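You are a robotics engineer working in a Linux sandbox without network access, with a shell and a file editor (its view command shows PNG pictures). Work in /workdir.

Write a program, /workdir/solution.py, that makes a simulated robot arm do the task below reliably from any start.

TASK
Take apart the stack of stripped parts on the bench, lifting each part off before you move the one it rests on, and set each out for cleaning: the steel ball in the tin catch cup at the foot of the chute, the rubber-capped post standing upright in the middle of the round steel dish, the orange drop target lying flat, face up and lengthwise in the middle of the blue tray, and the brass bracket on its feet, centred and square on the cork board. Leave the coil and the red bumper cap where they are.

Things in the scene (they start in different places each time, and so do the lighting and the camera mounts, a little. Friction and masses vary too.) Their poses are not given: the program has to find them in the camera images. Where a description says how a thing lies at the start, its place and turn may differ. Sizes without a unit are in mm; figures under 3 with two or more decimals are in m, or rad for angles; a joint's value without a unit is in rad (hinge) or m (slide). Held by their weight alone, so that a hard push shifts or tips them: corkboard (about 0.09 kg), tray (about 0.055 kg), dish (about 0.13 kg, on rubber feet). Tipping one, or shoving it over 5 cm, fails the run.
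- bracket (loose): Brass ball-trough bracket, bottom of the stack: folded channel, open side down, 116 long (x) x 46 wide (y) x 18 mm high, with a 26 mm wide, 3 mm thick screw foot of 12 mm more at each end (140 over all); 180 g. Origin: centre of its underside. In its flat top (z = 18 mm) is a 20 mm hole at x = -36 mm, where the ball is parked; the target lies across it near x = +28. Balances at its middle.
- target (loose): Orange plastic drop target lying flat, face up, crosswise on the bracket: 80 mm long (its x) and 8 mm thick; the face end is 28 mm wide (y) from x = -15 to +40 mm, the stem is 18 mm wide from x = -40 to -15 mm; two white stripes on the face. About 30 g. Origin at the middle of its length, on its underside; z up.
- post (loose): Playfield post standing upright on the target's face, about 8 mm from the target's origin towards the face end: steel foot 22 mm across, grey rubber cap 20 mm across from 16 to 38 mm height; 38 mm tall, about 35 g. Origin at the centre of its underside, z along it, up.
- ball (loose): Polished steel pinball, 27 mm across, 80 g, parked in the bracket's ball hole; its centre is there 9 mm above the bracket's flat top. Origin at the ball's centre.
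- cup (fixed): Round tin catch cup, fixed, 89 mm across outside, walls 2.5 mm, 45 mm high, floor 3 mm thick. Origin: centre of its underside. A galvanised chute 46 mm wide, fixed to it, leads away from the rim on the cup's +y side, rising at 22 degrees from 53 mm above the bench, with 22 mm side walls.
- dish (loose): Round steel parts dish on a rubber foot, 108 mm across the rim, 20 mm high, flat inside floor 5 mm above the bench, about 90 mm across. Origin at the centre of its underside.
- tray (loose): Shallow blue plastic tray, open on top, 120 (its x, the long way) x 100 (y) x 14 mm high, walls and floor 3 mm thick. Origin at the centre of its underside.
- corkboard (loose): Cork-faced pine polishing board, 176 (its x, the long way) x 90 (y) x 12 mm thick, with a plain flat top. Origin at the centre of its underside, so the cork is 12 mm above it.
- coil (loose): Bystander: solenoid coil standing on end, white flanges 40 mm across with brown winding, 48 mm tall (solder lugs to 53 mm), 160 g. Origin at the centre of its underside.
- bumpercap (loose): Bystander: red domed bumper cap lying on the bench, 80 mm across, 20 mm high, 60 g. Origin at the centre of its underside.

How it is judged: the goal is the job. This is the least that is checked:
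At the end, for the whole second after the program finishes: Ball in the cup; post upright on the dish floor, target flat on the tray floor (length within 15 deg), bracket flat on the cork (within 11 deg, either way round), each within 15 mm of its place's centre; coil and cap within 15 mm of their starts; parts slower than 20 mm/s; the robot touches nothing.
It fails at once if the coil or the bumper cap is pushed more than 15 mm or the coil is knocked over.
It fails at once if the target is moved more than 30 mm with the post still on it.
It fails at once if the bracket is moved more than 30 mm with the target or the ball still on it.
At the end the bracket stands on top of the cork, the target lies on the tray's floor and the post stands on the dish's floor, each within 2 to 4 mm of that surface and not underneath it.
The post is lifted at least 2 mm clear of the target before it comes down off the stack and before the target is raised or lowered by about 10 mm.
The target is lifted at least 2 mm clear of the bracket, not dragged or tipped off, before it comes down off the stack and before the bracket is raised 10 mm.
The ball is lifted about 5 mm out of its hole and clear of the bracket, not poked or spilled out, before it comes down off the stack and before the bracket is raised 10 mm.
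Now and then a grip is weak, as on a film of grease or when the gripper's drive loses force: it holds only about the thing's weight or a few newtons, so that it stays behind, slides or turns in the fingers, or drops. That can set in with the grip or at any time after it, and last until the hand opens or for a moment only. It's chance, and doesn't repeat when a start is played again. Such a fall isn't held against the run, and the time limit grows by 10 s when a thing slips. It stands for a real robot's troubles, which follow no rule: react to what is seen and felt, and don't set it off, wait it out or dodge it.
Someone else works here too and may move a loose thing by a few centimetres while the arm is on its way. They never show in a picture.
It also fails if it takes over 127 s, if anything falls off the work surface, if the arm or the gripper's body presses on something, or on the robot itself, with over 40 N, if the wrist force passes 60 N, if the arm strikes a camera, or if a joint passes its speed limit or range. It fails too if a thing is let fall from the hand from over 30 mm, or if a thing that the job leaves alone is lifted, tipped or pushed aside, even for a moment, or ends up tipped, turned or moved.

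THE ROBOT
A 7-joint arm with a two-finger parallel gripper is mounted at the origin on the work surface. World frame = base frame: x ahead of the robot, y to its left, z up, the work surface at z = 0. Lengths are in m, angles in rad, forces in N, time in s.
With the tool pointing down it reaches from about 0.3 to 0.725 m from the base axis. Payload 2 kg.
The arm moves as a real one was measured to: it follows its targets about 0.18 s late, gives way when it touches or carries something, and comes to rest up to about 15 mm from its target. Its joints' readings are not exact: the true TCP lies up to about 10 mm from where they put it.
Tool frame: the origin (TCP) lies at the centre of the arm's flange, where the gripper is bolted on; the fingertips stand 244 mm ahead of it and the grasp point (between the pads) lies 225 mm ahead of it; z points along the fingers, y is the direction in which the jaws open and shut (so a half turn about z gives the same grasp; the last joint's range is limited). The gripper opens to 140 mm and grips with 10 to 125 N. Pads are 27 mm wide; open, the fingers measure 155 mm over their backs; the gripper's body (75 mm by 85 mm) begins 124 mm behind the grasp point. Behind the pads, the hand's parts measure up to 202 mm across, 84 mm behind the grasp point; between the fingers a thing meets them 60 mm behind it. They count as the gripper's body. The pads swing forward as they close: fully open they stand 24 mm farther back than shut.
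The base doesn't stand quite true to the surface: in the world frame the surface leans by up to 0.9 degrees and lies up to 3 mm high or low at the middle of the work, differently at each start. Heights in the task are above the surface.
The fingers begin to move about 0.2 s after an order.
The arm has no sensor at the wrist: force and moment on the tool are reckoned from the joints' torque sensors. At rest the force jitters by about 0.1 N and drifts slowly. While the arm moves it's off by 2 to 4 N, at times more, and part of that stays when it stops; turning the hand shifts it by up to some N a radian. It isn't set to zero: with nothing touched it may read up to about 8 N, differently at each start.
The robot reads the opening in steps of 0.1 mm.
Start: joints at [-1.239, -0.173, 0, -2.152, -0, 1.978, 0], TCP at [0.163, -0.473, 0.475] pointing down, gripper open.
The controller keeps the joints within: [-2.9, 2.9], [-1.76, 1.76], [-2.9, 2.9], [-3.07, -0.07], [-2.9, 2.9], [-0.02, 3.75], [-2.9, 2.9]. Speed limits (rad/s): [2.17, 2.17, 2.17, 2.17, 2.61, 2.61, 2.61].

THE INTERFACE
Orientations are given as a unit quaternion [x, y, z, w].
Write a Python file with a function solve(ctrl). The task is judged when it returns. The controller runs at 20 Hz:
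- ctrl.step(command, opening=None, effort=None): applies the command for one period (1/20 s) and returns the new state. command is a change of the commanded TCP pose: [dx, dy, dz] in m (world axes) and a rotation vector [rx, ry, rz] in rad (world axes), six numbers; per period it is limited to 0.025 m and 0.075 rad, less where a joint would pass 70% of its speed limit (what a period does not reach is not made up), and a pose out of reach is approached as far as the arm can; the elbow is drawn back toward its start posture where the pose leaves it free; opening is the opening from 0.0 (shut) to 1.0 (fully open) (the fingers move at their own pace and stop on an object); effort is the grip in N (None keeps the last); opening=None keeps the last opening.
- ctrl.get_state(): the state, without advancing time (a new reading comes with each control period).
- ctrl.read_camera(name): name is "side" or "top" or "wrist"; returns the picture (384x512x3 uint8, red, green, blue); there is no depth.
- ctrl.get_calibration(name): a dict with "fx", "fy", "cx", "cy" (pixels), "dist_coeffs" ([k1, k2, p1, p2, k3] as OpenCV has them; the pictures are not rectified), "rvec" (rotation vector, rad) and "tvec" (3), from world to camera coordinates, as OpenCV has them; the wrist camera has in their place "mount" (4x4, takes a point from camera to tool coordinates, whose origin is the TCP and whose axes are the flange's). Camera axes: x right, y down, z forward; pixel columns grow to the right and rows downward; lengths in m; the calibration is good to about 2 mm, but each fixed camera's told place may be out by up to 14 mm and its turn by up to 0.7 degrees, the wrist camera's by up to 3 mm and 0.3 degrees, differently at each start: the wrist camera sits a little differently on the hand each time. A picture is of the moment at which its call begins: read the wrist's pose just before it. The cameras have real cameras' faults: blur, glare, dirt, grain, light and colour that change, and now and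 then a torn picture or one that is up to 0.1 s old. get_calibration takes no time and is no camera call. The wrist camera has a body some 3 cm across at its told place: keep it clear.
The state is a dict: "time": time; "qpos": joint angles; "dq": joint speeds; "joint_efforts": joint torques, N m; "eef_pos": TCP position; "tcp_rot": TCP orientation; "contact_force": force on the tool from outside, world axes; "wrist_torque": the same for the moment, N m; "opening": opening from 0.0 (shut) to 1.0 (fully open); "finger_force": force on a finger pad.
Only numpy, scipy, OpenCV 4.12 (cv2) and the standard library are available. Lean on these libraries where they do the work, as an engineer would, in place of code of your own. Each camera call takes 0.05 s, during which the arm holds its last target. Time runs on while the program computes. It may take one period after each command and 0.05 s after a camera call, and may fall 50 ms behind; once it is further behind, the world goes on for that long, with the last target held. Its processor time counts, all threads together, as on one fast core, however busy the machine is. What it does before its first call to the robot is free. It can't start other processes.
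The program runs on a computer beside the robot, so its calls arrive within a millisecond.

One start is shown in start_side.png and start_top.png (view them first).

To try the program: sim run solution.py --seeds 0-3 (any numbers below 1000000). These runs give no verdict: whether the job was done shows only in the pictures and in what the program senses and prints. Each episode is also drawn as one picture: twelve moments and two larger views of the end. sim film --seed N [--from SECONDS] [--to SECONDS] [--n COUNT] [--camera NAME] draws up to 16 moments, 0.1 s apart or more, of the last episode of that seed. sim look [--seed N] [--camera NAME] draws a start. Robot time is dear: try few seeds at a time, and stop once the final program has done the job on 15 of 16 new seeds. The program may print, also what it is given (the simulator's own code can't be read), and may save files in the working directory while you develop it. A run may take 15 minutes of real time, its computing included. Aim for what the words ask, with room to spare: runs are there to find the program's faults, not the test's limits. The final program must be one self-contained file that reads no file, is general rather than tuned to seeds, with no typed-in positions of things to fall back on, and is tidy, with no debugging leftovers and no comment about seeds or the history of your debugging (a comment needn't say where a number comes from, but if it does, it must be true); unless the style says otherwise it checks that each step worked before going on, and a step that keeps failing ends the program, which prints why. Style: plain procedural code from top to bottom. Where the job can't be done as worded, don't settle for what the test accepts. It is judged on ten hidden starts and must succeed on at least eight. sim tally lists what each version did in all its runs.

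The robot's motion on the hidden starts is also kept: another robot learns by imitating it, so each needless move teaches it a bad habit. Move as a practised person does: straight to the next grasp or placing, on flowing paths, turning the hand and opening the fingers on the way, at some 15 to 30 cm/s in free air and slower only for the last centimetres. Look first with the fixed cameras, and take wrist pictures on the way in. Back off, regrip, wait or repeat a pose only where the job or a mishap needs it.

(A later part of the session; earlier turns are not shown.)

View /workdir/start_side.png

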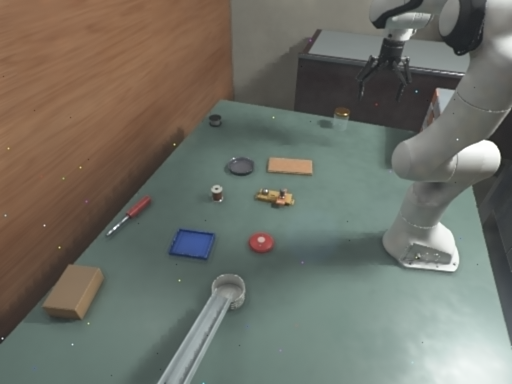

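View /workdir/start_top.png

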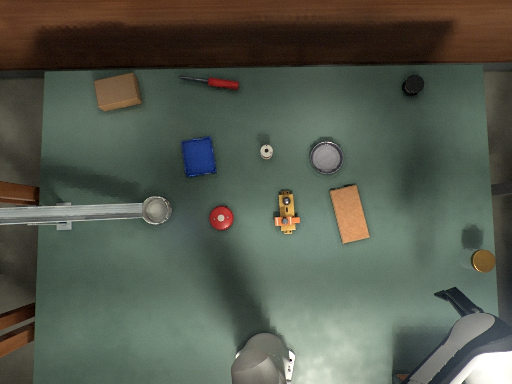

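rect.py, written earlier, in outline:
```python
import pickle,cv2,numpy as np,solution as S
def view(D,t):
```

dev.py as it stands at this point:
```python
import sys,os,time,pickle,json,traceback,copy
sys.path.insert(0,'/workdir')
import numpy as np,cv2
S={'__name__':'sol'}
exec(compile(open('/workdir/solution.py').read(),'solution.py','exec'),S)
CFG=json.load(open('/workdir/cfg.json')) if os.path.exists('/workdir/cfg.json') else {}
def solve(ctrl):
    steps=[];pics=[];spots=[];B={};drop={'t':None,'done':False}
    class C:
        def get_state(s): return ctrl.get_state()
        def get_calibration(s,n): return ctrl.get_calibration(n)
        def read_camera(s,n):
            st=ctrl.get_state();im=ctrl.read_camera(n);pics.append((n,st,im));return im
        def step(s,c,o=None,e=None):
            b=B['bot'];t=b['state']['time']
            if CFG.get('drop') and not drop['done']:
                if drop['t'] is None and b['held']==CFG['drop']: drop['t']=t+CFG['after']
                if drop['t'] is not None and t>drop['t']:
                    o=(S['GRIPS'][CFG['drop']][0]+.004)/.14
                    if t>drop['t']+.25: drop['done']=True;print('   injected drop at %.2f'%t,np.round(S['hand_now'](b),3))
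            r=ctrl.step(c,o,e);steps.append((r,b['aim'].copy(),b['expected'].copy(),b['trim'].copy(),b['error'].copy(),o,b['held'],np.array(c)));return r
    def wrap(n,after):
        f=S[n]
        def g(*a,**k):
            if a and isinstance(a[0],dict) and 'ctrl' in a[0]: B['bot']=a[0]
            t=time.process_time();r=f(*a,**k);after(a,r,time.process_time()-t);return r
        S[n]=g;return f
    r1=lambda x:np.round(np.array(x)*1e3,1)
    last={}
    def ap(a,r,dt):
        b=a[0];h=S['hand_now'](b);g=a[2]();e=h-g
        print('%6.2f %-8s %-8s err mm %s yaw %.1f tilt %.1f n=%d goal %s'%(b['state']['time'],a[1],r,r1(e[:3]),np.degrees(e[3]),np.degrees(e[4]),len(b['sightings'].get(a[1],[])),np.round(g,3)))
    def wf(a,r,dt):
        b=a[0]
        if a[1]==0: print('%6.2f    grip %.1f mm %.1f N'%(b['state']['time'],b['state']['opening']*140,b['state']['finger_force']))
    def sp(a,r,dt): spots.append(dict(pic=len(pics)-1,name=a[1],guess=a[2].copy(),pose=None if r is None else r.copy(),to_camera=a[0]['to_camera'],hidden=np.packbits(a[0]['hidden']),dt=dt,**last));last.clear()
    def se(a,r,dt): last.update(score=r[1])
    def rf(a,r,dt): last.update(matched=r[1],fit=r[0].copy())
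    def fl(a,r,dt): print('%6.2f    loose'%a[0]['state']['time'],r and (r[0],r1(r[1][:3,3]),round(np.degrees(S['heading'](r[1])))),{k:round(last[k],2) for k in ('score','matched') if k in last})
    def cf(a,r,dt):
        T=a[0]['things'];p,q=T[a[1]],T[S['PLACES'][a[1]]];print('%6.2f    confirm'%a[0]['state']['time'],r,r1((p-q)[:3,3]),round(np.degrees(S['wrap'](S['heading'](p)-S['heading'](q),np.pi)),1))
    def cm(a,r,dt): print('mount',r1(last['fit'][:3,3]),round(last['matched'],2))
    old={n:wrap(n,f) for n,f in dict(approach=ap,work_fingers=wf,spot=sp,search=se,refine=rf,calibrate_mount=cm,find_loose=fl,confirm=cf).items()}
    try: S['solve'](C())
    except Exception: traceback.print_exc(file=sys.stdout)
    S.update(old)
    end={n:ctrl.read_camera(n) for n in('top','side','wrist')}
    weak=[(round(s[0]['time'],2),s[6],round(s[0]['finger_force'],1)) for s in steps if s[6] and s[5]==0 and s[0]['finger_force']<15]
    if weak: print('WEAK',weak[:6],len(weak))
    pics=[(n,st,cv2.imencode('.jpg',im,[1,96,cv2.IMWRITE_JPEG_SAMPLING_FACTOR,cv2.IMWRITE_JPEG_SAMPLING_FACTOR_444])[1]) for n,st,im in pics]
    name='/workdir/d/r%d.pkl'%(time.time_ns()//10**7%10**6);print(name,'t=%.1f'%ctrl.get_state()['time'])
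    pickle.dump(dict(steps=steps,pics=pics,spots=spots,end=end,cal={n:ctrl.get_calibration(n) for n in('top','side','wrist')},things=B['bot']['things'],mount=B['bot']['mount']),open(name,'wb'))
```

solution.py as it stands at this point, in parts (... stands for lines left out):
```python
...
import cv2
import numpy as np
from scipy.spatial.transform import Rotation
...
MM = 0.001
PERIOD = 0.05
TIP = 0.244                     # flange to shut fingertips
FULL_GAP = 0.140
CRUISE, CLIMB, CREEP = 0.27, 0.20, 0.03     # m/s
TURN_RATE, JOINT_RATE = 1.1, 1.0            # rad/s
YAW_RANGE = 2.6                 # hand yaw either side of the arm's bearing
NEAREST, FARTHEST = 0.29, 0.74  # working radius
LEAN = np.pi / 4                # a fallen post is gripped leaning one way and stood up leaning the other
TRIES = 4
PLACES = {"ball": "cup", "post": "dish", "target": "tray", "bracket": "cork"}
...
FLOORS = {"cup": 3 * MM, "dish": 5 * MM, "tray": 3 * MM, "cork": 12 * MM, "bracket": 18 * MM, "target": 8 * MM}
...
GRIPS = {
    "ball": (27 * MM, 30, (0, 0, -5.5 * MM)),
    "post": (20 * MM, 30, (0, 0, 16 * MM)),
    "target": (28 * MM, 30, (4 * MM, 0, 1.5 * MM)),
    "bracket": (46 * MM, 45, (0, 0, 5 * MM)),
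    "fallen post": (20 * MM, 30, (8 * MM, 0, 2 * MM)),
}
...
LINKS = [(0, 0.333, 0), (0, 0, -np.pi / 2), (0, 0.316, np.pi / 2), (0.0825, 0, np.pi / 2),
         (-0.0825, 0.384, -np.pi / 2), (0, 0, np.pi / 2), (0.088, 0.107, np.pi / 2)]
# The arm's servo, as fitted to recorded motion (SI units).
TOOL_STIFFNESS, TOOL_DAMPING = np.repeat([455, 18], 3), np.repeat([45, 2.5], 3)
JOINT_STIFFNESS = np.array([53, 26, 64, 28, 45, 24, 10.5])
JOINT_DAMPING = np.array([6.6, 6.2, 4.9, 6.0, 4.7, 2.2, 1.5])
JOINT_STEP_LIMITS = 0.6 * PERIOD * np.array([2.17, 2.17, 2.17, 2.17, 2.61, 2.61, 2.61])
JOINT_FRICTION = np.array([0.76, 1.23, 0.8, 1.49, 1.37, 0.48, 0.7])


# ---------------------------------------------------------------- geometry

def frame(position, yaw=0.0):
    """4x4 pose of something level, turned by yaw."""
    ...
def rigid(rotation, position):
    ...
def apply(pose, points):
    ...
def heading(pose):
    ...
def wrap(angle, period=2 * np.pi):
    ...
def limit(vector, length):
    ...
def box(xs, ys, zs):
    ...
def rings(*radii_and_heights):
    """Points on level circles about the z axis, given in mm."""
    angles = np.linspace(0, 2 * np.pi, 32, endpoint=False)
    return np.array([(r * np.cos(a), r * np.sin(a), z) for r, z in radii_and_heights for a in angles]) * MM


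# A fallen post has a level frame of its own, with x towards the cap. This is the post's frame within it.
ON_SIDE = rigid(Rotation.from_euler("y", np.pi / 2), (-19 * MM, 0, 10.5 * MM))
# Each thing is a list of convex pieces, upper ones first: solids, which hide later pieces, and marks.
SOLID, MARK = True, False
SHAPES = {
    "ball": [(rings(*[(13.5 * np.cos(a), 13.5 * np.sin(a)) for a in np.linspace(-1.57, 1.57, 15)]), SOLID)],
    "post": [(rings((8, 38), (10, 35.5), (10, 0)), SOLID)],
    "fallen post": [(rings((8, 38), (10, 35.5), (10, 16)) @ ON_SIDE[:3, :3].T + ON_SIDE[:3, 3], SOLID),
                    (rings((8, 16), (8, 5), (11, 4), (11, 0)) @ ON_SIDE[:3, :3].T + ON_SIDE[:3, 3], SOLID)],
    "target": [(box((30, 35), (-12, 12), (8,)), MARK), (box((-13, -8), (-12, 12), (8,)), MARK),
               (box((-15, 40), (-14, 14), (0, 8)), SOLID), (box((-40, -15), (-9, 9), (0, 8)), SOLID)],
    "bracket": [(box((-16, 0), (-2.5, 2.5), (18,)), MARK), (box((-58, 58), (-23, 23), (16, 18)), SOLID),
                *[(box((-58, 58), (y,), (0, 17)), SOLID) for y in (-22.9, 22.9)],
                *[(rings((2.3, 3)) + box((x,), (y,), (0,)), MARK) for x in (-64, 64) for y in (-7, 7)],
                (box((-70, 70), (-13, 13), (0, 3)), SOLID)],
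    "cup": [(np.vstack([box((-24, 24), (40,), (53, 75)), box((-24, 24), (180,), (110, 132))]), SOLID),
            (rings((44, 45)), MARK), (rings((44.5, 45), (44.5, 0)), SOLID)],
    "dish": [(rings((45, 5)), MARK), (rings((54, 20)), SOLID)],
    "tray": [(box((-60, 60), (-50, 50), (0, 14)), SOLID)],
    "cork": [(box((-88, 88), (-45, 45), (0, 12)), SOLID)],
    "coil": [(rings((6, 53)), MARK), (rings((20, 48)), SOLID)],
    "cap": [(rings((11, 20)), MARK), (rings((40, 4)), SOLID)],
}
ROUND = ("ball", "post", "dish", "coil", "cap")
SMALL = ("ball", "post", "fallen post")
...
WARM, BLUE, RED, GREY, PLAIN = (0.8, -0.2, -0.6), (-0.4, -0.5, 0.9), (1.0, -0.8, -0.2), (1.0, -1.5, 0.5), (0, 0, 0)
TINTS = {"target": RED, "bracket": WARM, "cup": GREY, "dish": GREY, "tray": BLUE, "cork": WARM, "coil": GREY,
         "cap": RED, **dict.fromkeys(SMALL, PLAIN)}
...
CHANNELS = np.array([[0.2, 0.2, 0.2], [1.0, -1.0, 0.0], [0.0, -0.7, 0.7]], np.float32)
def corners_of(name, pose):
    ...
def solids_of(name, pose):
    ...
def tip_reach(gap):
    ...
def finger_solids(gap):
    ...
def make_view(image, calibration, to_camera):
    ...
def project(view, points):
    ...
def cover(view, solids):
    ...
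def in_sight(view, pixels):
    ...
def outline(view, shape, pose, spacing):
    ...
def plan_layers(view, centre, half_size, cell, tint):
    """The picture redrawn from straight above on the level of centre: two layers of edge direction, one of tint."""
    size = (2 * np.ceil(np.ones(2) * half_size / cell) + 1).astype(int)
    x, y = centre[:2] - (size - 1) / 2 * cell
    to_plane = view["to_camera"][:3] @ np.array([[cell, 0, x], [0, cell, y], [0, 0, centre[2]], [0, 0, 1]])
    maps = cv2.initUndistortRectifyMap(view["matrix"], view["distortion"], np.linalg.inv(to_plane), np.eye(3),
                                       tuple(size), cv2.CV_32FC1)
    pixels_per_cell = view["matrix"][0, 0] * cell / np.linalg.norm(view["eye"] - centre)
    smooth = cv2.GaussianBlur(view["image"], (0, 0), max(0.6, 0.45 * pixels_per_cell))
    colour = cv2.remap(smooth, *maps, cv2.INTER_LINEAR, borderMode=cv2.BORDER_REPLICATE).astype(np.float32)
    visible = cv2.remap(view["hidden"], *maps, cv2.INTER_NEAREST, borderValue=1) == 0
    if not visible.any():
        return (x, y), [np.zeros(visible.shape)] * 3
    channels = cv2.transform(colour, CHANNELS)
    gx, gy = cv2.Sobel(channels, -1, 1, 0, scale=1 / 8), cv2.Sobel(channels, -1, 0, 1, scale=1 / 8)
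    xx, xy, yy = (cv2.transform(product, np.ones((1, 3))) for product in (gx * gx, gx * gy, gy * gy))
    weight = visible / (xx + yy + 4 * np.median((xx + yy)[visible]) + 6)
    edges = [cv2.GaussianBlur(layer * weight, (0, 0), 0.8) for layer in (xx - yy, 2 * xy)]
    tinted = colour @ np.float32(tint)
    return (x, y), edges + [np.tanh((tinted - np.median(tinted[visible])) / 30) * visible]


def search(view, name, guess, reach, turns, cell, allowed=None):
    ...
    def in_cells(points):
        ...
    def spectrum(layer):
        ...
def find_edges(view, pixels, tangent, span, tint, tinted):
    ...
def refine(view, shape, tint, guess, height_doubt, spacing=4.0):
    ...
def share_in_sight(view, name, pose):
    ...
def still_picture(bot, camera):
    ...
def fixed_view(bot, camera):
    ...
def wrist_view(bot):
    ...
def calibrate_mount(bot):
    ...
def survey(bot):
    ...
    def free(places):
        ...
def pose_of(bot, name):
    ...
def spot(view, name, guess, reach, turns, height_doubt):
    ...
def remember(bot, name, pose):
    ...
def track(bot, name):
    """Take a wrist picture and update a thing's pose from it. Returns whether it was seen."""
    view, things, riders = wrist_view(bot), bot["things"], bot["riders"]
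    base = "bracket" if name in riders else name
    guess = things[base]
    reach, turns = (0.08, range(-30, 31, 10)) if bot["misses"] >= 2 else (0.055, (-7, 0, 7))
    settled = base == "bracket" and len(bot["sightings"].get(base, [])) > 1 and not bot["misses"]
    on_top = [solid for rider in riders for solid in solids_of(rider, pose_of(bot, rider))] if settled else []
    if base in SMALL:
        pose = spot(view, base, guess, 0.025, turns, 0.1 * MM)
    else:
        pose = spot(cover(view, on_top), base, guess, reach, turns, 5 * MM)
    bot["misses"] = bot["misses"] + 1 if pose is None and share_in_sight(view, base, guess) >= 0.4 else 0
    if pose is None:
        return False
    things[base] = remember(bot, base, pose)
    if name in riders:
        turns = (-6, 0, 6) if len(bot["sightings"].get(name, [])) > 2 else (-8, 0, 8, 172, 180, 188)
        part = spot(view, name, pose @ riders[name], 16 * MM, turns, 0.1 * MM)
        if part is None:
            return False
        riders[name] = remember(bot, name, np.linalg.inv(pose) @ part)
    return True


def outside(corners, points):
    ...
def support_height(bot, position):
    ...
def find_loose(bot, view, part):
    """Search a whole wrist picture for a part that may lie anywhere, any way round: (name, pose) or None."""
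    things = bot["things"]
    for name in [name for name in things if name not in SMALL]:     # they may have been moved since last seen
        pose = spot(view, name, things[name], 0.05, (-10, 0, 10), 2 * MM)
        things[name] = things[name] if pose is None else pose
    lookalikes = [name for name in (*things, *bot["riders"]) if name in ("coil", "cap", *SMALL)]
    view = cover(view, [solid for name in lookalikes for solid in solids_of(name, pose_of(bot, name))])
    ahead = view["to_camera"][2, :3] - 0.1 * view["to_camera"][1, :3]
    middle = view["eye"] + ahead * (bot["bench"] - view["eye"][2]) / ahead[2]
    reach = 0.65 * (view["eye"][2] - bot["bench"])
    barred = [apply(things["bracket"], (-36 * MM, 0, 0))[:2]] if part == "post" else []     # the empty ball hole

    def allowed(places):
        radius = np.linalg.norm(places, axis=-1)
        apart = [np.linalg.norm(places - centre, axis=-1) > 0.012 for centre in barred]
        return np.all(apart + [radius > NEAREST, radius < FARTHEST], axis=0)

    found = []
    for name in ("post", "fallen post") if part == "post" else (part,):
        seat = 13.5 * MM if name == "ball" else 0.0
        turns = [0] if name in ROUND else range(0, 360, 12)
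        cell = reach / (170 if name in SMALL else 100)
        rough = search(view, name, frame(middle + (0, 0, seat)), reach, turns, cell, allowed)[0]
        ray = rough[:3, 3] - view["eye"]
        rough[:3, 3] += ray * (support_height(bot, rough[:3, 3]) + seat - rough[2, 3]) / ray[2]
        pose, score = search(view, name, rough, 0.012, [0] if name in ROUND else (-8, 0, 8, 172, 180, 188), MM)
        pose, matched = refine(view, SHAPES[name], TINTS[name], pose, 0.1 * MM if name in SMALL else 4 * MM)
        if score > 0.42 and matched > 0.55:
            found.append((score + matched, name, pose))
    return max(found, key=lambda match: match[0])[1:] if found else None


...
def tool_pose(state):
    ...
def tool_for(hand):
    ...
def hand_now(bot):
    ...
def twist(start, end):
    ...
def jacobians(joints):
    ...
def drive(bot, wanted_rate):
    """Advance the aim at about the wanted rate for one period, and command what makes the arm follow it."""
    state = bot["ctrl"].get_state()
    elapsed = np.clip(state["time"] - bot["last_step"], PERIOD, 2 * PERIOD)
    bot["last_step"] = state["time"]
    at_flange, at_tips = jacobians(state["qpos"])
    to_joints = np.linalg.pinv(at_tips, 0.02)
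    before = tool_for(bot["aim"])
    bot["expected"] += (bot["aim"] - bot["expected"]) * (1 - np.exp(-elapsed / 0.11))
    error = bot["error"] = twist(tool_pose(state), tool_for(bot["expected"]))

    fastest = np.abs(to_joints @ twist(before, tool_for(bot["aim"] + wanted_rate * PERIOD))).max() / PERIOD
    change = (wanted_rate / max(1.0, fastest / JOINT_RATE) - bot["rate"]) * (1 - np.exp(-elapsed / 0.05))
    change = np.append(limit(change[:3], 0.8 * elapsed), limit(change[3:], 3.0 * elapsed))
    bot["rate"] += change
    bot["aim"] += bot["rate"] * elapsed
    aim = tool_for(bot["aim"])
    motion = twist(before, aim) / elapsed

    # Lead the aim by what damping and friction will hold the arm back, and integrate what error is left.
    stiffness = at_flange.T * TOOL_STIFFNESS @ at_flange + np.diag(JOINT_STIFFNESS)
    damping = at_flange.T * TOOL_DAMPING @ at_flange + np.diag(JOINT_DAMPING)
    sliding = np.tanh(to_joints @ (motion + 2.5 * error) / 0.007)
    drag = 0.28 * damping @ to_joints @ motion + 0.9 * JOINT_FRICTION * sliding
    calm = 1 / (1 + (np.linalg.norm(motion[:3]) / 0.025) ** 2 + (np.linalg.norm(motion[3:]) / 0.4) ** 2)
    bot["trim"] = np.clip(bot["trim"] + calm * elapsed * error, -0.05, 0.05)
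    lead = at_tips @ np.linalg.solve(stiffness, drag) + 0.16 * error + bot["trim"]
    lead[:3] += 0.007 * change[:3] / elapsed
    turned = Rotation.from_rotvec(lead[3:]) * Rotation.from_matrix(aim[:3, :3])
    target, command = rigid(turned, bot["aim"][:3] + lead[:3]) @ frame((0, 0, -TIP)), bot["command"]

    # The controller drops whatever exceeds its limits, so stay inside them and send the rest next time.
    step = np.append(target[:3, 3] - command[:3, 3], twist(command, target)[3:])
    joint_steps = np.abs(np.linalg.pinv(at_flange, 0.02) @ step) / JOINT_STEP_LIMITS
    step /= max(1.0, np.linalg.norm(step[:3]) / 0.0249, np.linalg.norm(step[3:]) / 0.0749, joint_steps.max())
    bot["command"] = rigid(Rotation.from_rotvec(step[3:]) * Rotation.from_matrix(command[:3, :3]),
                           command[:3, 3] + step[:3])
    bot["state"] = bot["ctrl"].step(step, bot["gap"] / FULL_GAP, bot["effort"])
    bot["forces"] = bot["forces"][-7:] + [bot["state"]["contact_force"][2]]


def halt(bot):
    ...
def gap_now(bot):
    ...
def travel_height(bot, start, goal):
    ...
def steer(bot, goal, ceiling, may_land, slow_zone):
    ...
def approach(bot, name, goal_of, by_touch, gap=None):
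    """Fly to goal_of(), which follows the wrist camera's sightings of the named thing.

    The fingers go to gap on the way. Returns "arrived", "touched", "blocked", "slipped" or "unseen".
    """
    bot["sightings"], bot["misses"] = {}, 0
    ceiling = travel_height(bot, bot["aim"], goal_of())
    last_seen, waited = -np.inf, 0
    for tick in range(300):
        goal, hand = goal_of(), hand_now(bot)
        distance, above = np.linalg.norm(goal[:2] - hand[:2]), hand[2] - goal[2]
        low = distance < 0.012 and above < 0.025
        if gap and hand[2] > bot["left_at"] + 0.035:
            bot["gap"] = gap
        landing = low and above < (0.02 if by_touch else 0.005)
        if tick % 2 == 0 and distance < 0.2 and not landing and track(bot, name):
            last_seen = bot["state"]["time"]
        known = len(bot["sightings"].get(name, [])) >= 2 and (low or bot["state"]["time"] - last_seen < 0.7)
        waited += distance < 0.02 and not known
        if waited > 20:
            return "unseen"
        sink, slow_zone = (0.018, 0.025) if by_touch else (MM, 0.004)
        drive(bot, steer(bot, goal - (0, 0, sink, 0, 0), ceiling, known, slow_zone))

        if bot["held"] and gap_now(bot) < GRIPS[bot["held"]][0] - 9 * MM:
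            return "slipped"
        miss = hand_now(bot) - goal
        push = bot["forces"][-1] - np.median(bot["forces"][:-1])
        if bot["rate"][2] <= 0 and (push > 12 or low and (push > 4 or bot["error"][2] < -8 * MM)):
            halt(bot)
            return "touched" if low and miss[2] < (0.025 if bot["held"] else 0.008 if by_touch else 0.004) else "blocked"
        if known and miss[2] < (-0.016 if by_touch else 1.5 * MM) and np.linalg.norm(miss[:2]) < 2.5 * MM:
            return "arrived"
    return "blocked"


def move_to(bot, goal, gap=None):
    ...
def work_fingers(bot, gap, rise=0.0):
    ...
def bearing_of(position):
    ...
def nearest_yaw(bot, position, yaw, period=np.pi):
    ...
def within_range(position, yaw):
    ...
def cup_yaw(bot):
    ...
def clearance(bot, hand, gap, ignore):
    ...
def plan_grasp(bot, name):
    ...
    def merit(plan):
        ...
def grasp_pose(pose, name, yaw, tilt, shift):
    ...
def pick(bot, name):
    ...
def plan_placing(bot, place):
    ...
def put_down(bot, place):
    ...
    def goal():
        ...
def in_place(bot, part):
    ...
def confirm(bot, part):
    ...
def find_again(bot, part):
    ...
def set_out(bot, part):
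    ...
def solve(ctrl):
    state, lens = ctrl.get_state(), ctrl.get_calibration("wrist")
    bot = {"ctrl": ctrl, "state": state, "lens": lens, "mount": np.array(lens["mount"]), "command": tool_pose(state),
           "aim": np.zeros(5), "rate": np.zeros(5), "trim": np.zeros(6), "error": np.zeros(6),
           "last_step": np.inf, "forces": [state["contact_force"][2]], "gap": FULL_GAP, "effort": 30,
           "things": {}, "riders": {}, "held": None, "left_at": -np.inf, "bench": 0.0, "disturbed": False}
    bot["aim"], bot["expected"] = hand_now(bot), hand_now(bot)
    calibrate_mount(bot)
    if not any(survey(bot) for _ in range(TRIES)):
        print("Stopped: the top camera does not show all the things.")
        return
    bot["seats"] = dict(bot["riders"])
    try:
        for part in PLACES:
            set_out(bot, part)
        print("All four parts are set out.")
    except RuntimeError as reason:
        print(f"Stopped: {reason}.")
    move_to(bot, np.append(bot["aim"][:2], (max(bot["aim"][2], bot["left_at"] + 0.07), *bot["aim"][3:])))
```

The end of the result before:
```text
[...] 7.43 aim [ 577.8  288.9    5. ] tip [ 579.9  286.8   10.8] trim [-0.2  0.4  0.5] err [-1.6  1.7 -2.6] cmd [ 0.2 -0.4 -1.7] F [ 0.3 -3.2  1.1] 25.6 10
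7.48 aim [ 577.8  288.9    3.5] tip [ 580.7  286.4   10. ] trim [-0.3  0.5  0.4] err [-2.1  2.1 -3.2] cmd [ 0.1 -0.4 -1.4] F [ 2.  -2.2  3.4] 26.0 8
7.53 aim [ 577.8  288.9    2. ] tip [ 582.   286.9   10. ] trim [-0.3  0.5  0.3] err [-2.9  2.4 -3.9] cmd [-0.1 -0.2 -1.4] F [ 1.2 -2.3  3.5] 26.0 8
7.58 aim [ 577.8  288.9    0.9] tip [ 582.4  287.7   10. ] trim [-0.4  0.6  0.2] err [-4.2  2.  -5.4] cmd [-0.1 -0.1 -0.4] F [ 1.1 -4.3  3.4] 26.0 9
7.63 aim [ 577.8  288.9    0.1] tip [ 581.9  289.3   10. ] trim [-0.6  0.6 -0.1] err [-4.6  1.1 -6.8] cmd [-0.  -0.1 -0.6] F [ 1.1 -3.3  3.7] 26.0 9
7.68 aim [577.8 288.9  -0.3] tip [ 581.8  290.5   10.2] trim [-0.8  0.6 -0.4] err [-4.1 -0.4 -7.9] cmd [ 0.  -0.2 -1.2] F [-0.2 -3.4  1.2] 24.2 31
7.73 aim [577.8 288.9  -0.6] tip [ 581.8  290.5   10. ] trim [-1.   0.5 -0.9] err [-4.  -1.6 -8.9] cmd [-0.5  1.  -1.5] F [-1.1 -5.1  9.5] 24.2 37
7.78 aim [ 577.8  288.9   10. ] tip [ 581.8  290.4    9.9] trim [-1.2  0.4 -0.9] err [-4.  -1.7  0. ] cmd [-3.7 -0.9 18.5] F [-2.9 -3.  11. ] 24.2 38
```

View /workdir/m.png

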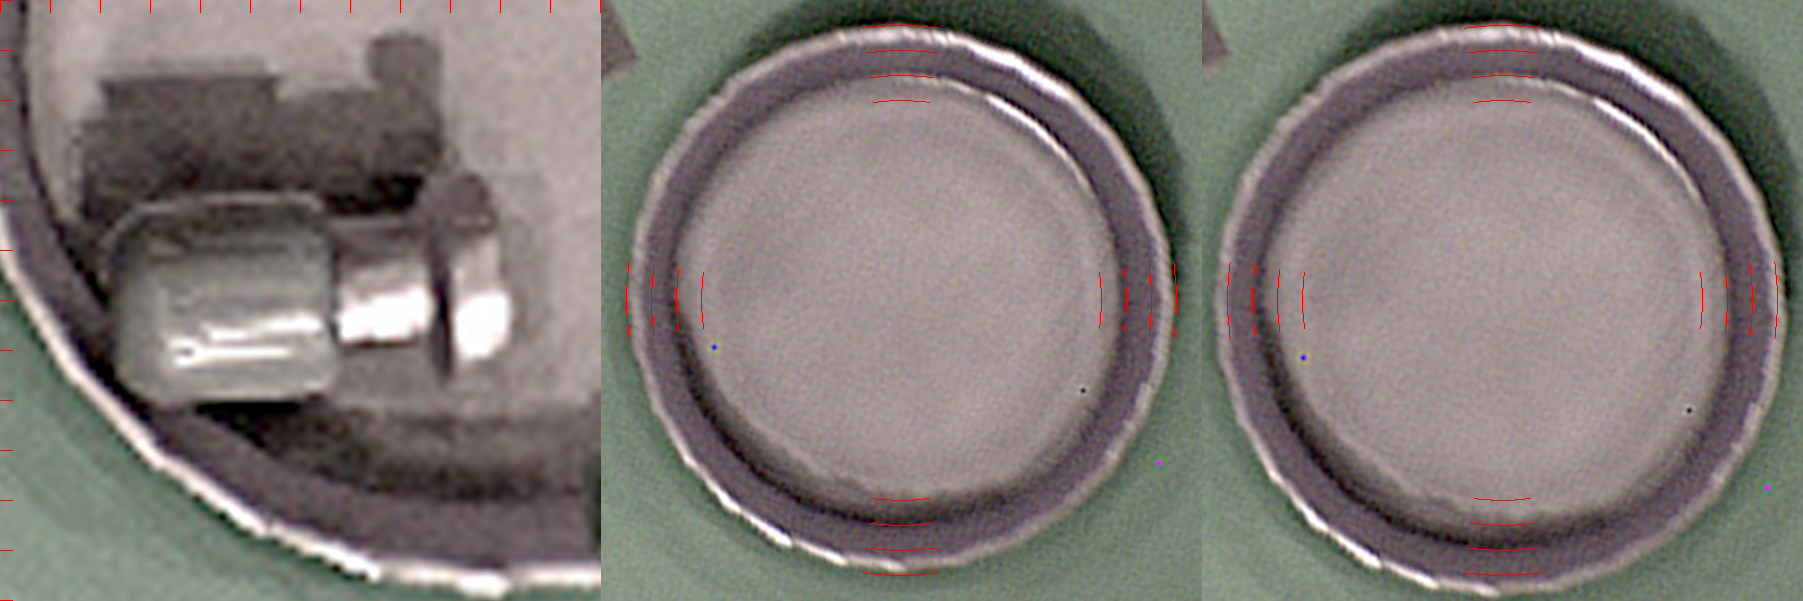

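```bash
cd /workdir; cat > ed.py <<'E'
s=open('solution.py').read()
def R(a,b):
    global s
    assert a in s,a
    s=s.replace(a,b)
def between(a,b,new):
    global s
    i=s.index(a);j=s.index(b,i) if b else len(s);s=s[:i]+new+s[j:]
def save(): open('solution.py','w').write(s)
E
python3 - <<'E'
from ed import *
between('    "fallen post": [(rings','    "target": [(box','''    "fallen post": [(apply(ON_SIDE, rings(*profile)), SOLID) for profile in
                    (((7.5, 38), (10, 35), (10, 16)), ((10, 0), (10, 5.5)), ((6.5, 5.5), (6.5, 16)))],
''')
R('(rings((45, 5)), MARK), (rings((54, 20)), SOLID)','(rings((46.5, 5)), MARK), (rings((53.7, 20)), SOLID)')
R('''    else:
        pose = spot(cover(view, on_top), base, guess, reach, turns, 5 * MM)''','''    elif base in ("cup", "dish"):   # shiny rims tell their height poorly
        pose = spot(view, base, frame((*guess[:2, 3], bot["bench"]), heading(guess)), reach, turns, 0.4 * MM)
    else:
        pose = spot(cover(view, on_top), base, guess, reach, turns, 5 * MM)''')
R('-0.05, 0.05)\n','-TRIM_LIMITS, TRIM_LIMITS)\n');R('JOINT_FRICTION = np','TRIM_LIMITS = np.repeat([0.01, 0.04], 3)\nJOINT_FRICTION = np')
R('bot["forces"][-7:]','bot["forces"][-11:]');R('"forces": [state["contact_force"][2]]','"forces": [state["contact_force"][2]] * 12')
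R('''np.median(bot["forces"][:-1])
        if bot["rate"][2] <= 0 and (push > 12 or low and (push > 4 or bot["error"][2] < -8 * MM)):''','''np.median(bot["forces"][:-2])
        held_up = -bot["error"][2]
        touch = push > 4.5 or push > 2 and held_up > 3 * MM or held_up > 6 * MM
        if bot["rate"][2] <= 0 and (push > 12 or low and touch):''')
R('(0.018, 0.025) if by_touch','(0.025, 0.033) if by_touch');R('(-0.016 if by_touch','(-0.018 if by_touch')
# third layer for plain things: how busy the picture is
R('''    tinted = colour @ np.float32(tint)
''','''    if tint == PLAIN:
        return (x, y), edges + [(xx + yy) * weight]
    tinted = colour @ np.float32(tint)
''')
R('two layers of edge direction, one of tint."""','''two layers of edge direction, one of tint.

    For a thing without a tint the third layer is the amount of detail.
    """''')
R('''    ahead = view["to_camera"]''','''    for name in {*things, *bot["riders"]} - {*lookalikes}:      # edges already accounted for are no evidence
        if part in SMALL:
            for pixel in project(view, outline(view, SHAPES[name], pose_of(bot, name), 2.0)[0]):
                cv2.circle(view["hidden"], np.round(pixel).astype(int).tolist(), 3, 1, -1)
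    ahead = view["to_camera"]''')
R('''    view = cover(view, [solid for name in lookalikes''','''    whole = view
    view = cover(view, [solid for name in lookalikes''')
R('pose, score = search(view, name, rough,','pose, score = search(whole, name, rough,')
R('''refine(view, SHAPES[name], TINTS[name], pose, 0.1 * MM if name in SMALL else 4 * MM)''','''refine(whole, SHAPES[name], TINTS[name], pose, 0.1 * MM if name in SMALL else 4 * MM)''')
save()
E
cat > tl.py <<'E'
from rect import *
import sys,copy
np.set_printoptions(precision=0,suppress=True)
D=pickle.load(open(sys.argv[1],'rb'));part=sys.argv[2];out=[]
so,ro=S.search,S.refine;log=[]
def se(*a,**k):
    r=so(*a,**k)
    if part in a[1]: log.append('%s %.2f %s'%(a[1],r[1],r[0][:2,3]*1e3))
    return r
def re(*a,**k):
    r=ro(*a,**k)
    if any(a[1] is S.SHAPES[n] for n in S.SHAPES if part in n):
        log.append('m %.2f |'%r[1])
        for u in S.project(a[0],S.outline(a[0],a[1],r[0],2)[0]): cv2.circle(out[-1],np.round((u+.5)*1.25).astype(int).tolist(),0,(255,0,255) if len(a[1])>1 else (0,255,255),-1)
    return r
S.search,S.refine=se,re
for t in map(float,sys.argv[3:]):
    v=view(D,t);T=copy.deepcopy(D.get('lost',{}).get('things',D['things']));riders=D.get('lost',{}).get('riders',{'target':S.frame((.028,0,.018),np.pi/2)})
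    b=dict(things=T,riders=dict(riders),bench=D.get('lost',{}).get('bench',0.));out.append(cv2.resize(v['image'][...,::-1],None,fx=1.25,fy=1.25));log.clear();r=S.find_loose(b,v,part);print(t,r and r[0],*log)
out+=[out[0]*0]*(-len(out)%3);cv2.imwrite('m.png',np.vstack([np.hstack(out[i:i+3]) for i in range(0,len(out),3)]))
E
python3 tl.py d/r2696.pkl post 15.87 16.09 17.48 17.73 19.58 21.98
sed -i "s/    def cm(/    def fa(a,r,dt): pass\n    def cm(/; s/    def fl(a,r,dt): print/    def fl(a,r,dt): B.setdefault('lost',copy.deepcopy({k:a[0][k] for k in ('things','riders','bench')}));print/; s/end=end,/end=end,lost=B.get('lost',{}),/" dev.py
echo '{"drop":"ball","after":1.0}' > cfg.json; sim run dev.py --seeds 6; echo '{"drop":"post","after":0.8}' > cfg.json; sim run dev.py --seeds 9; rm cfg.json
```

View /workdir/m.png

```text
15.87 None post 0.46 [ 505. -199.] post 0.30 [ 505. -192.] m 0.48 | fallen post 0.43 [ 514. -203.] fallen post 0.32 [ 513. -203.] m 0.78 |
16.09 None post 0.41 [ 527. -201.] post 0.27 [ 513. -190.] m 0.60 | fallen post 0.36 [ 514. -204.] fallen post 0.32 [ 514. -203.] m 0.74 |
17.48 None post 0.39 [ 527. -207.] post 0.31 [ 526. -207.] m 0.82 | fallen post 0.32 [ 421. -438.] fallen post 0.27 [ 429. -414.] m 0.46 |
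17.73 None post 0.38 [ 498. -215.] post 0.31 [ 506. -203.] m 0.64 | fallen post 0.34 [ 507. -219.] fallen post 0.37 [ 512. -207.] m 0.76 |
19.58 None post 0.33 [ 510. -223.] post 0.24 [ 510. -228.] m 0.71 | fallen post 0.34 [ 452. -371.] fallen post 0.38 [ 448. -370.] m 0.58 |
21.98 None post 0.46 [ 509. -202.] post 0.23 [ 508. -199.] m 0.65 | fallen post 0.39 [ 515. -214.] fallen post 0.30 [ 514. -210.] m 0.54 |
seed 6: ran (16.52 s, 0.38 s of it while the program computed)
  peaks (forces smoothed over 0.04 s; joint_speed as a share of its limit): {'wrist_N': 2.27, 'joint_speed': 0.39}
  printed:
    mount [ 0.1 -1.2 -3.2] 0.92
      2.78 ball     arrived  err mm [-1.  -1.   1.4] yaw -0.3 tilt 0.2 n=7 goal [ 0.49  -0.304  0.026 -1.283  0.   ]
      3.18    grip 23.9 mm 31.3 N
       injected drop at 4.48 [ 0.49  -0.186  0.141 -1.279  0.006]
      4.83 cup      slipped  err mm [  23.3 -442.5  127.3] yaw 0.3 tilt 0.2 n=0 goal [ 0.462  0.352  0.015 -1.283  0.   ]
    Looking again: the ball slipped from the fingers.
      5.83    loose None {'score': 0.16, 'matched': 0.51}
      5.93    loose None {'score': 0.2, 'matched': 0.91}
      6.93    loose None {'score': 0.29, 'matched': 0.59}
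      7.12    loose None {'score': 0.3, 'matched': 0.81}
      9.07    loose None {'score': 0.23, 'matched': 0.0}
      9.28    loose None {'score': 0.24, 'matched': 0.0}
     11.32    loose None {'score': 0.33, 'matched': 0.81}
     11.43    loose None {'score': 0.31, 'matched': 0.64}
     14.88    loose None {'score': 0.25, 'matched': 0.88}
     14.97    loose None {'score': 0.28, 'matched': 0.9}
    Stopped: the ball cannot be found within reach.
    WEAK [(4.58, 'ball', 0.0), (4.63, 'ball', 0.0), (4.68, 'ball', 0.0), (4.73, 'ball', 0.0), (4.78, 'ball', 0.0), (4.83, 'ball', 0.0)] 6
    /workdir/d/r18384.pkl t=15.2
seed 6 drawn, picture: /workdir/pics/film_10_6.png
1 run
seed 9: ran (36.7 s, 0.4 s of it while the program computed)
  peaks (forces smoothed over 0.04 s; joint_speed as a share of its limit): {'wrist_N': 7.25, 'joint_speed': 0.48}; upsets: ['dish was moved 22 mm at 2.0 s']
  printed:
    mount [-0.2 -1.8 -0.7] 0.89
      4.44 ball     arrived  err mm [0.5 0.3 1.3] yaw -0.4 tilt 0.1 n=7 goal [ 0.506  0.277  0.023 -1.619  0.   ]
      4.84    grip 23.9 mm 31.5 N
      7.09 cup      touched  err mm [ 1.  -0.8  2.2] yaw -0.1 tilt -0.2 n=9 goal [ 0.455  0.372  0.011 -1.619  0.   ]
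      7.39    confirm None [ 0.9 -0.7 18.7] 30.6
      9.84 post     arrived  err mm [ 1.  -0.7  1.2] yaw -0.1 tilt 0.0 n=7 goal [ 0.571  0.281  0.043 -1.389  0.   ]
     10.24    grip 18.1 mm 30.1 N
       injected drop at 11.34 [ 0.531  0.136  0.093 -1.392 -0.003]
     11.69 dish     slipped  err mm [ 76.4 217.7  71.8] yaw -0.3 tilt 0.0 n=0 goal [ 0.424 -0.172  0.021 -1.389  0.   ]
    Looking again: the post slipped from the fingers.
     12.74    loose ('fallen post', array([512.6,  82.9,   0.6]), -113) {'score': 0.47, 'matched': 0.82}
     12.97    loose ('fallen post', array([512.3,  82.6,   0.6]), -114) {'score': 0.48, 'matched': 0.81}
     15.00 fallen post touched  err mm [-1.1  1.1 -4.2] yaw 0.1 tilt -0.1 n=7 goal [ 0.51   0.087  0.012 -1.961  0.785]
     15.35    grip 17.8 mm 30.7 N
     18.35 dish     touched  err mm [0.5 2.7 8.6] yaw -0.4 tilt 0.4 n=5 goal [ 0.396 -0.193  0.021 -2.041 -0.785]
     18.95    confirm None [ 3.7  3.6 12. ] 64.0
     21.90 target   arrived  err mm [1.4 0.3 0.9] yaw -0.3 tilt 0.1 n=8 goal [ 0.571  0.282  0.02  -1.438  0.   ]
     22.30    grip 26.0 mm 30.9 N
     26.10 tray     touched  err mm [ 0.7 -0.1  1. ] yaw 0.3 tilt -0.1 n=7 goal [ 0.588 -0.163  0.006 -0.261  0.   ]
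     26.70    confirm None [ 1.1 -2.2  3.5] 0.1
     29.55 bracket  arrived  err mm [1.1 0.1 1.1] yaw -0.3 tilt -0.0 n=10 goal [0.54  0.282 0.006 0.197 0.   ]
     29.95    grip 43.5 mm 46.6 N
     34.15 cork     touched  err mm [0.3 1.7 2.4] yaw 0.2 tilt -0.1 n=8 goal [ 0.527 -0.382  0.02   0.25   0.   ]
     34.75    confirm None [-0.6 -0.7 14.5] -0.1
    All four parts are set out.
    WEAK [(11.44, 'post', 0.0), (11.49, 'post', 0.0), (11.54, 'post', 0.0), (11.59, 'post', 0.0), (11.64, 'post', 0.0), (11.69, 'post', 0.0)] 6
    /workdir/d/r34484.pkl t=35.3
seed 9 drawn, picture: /workdir/pics/film_11_9.png
1 run
```

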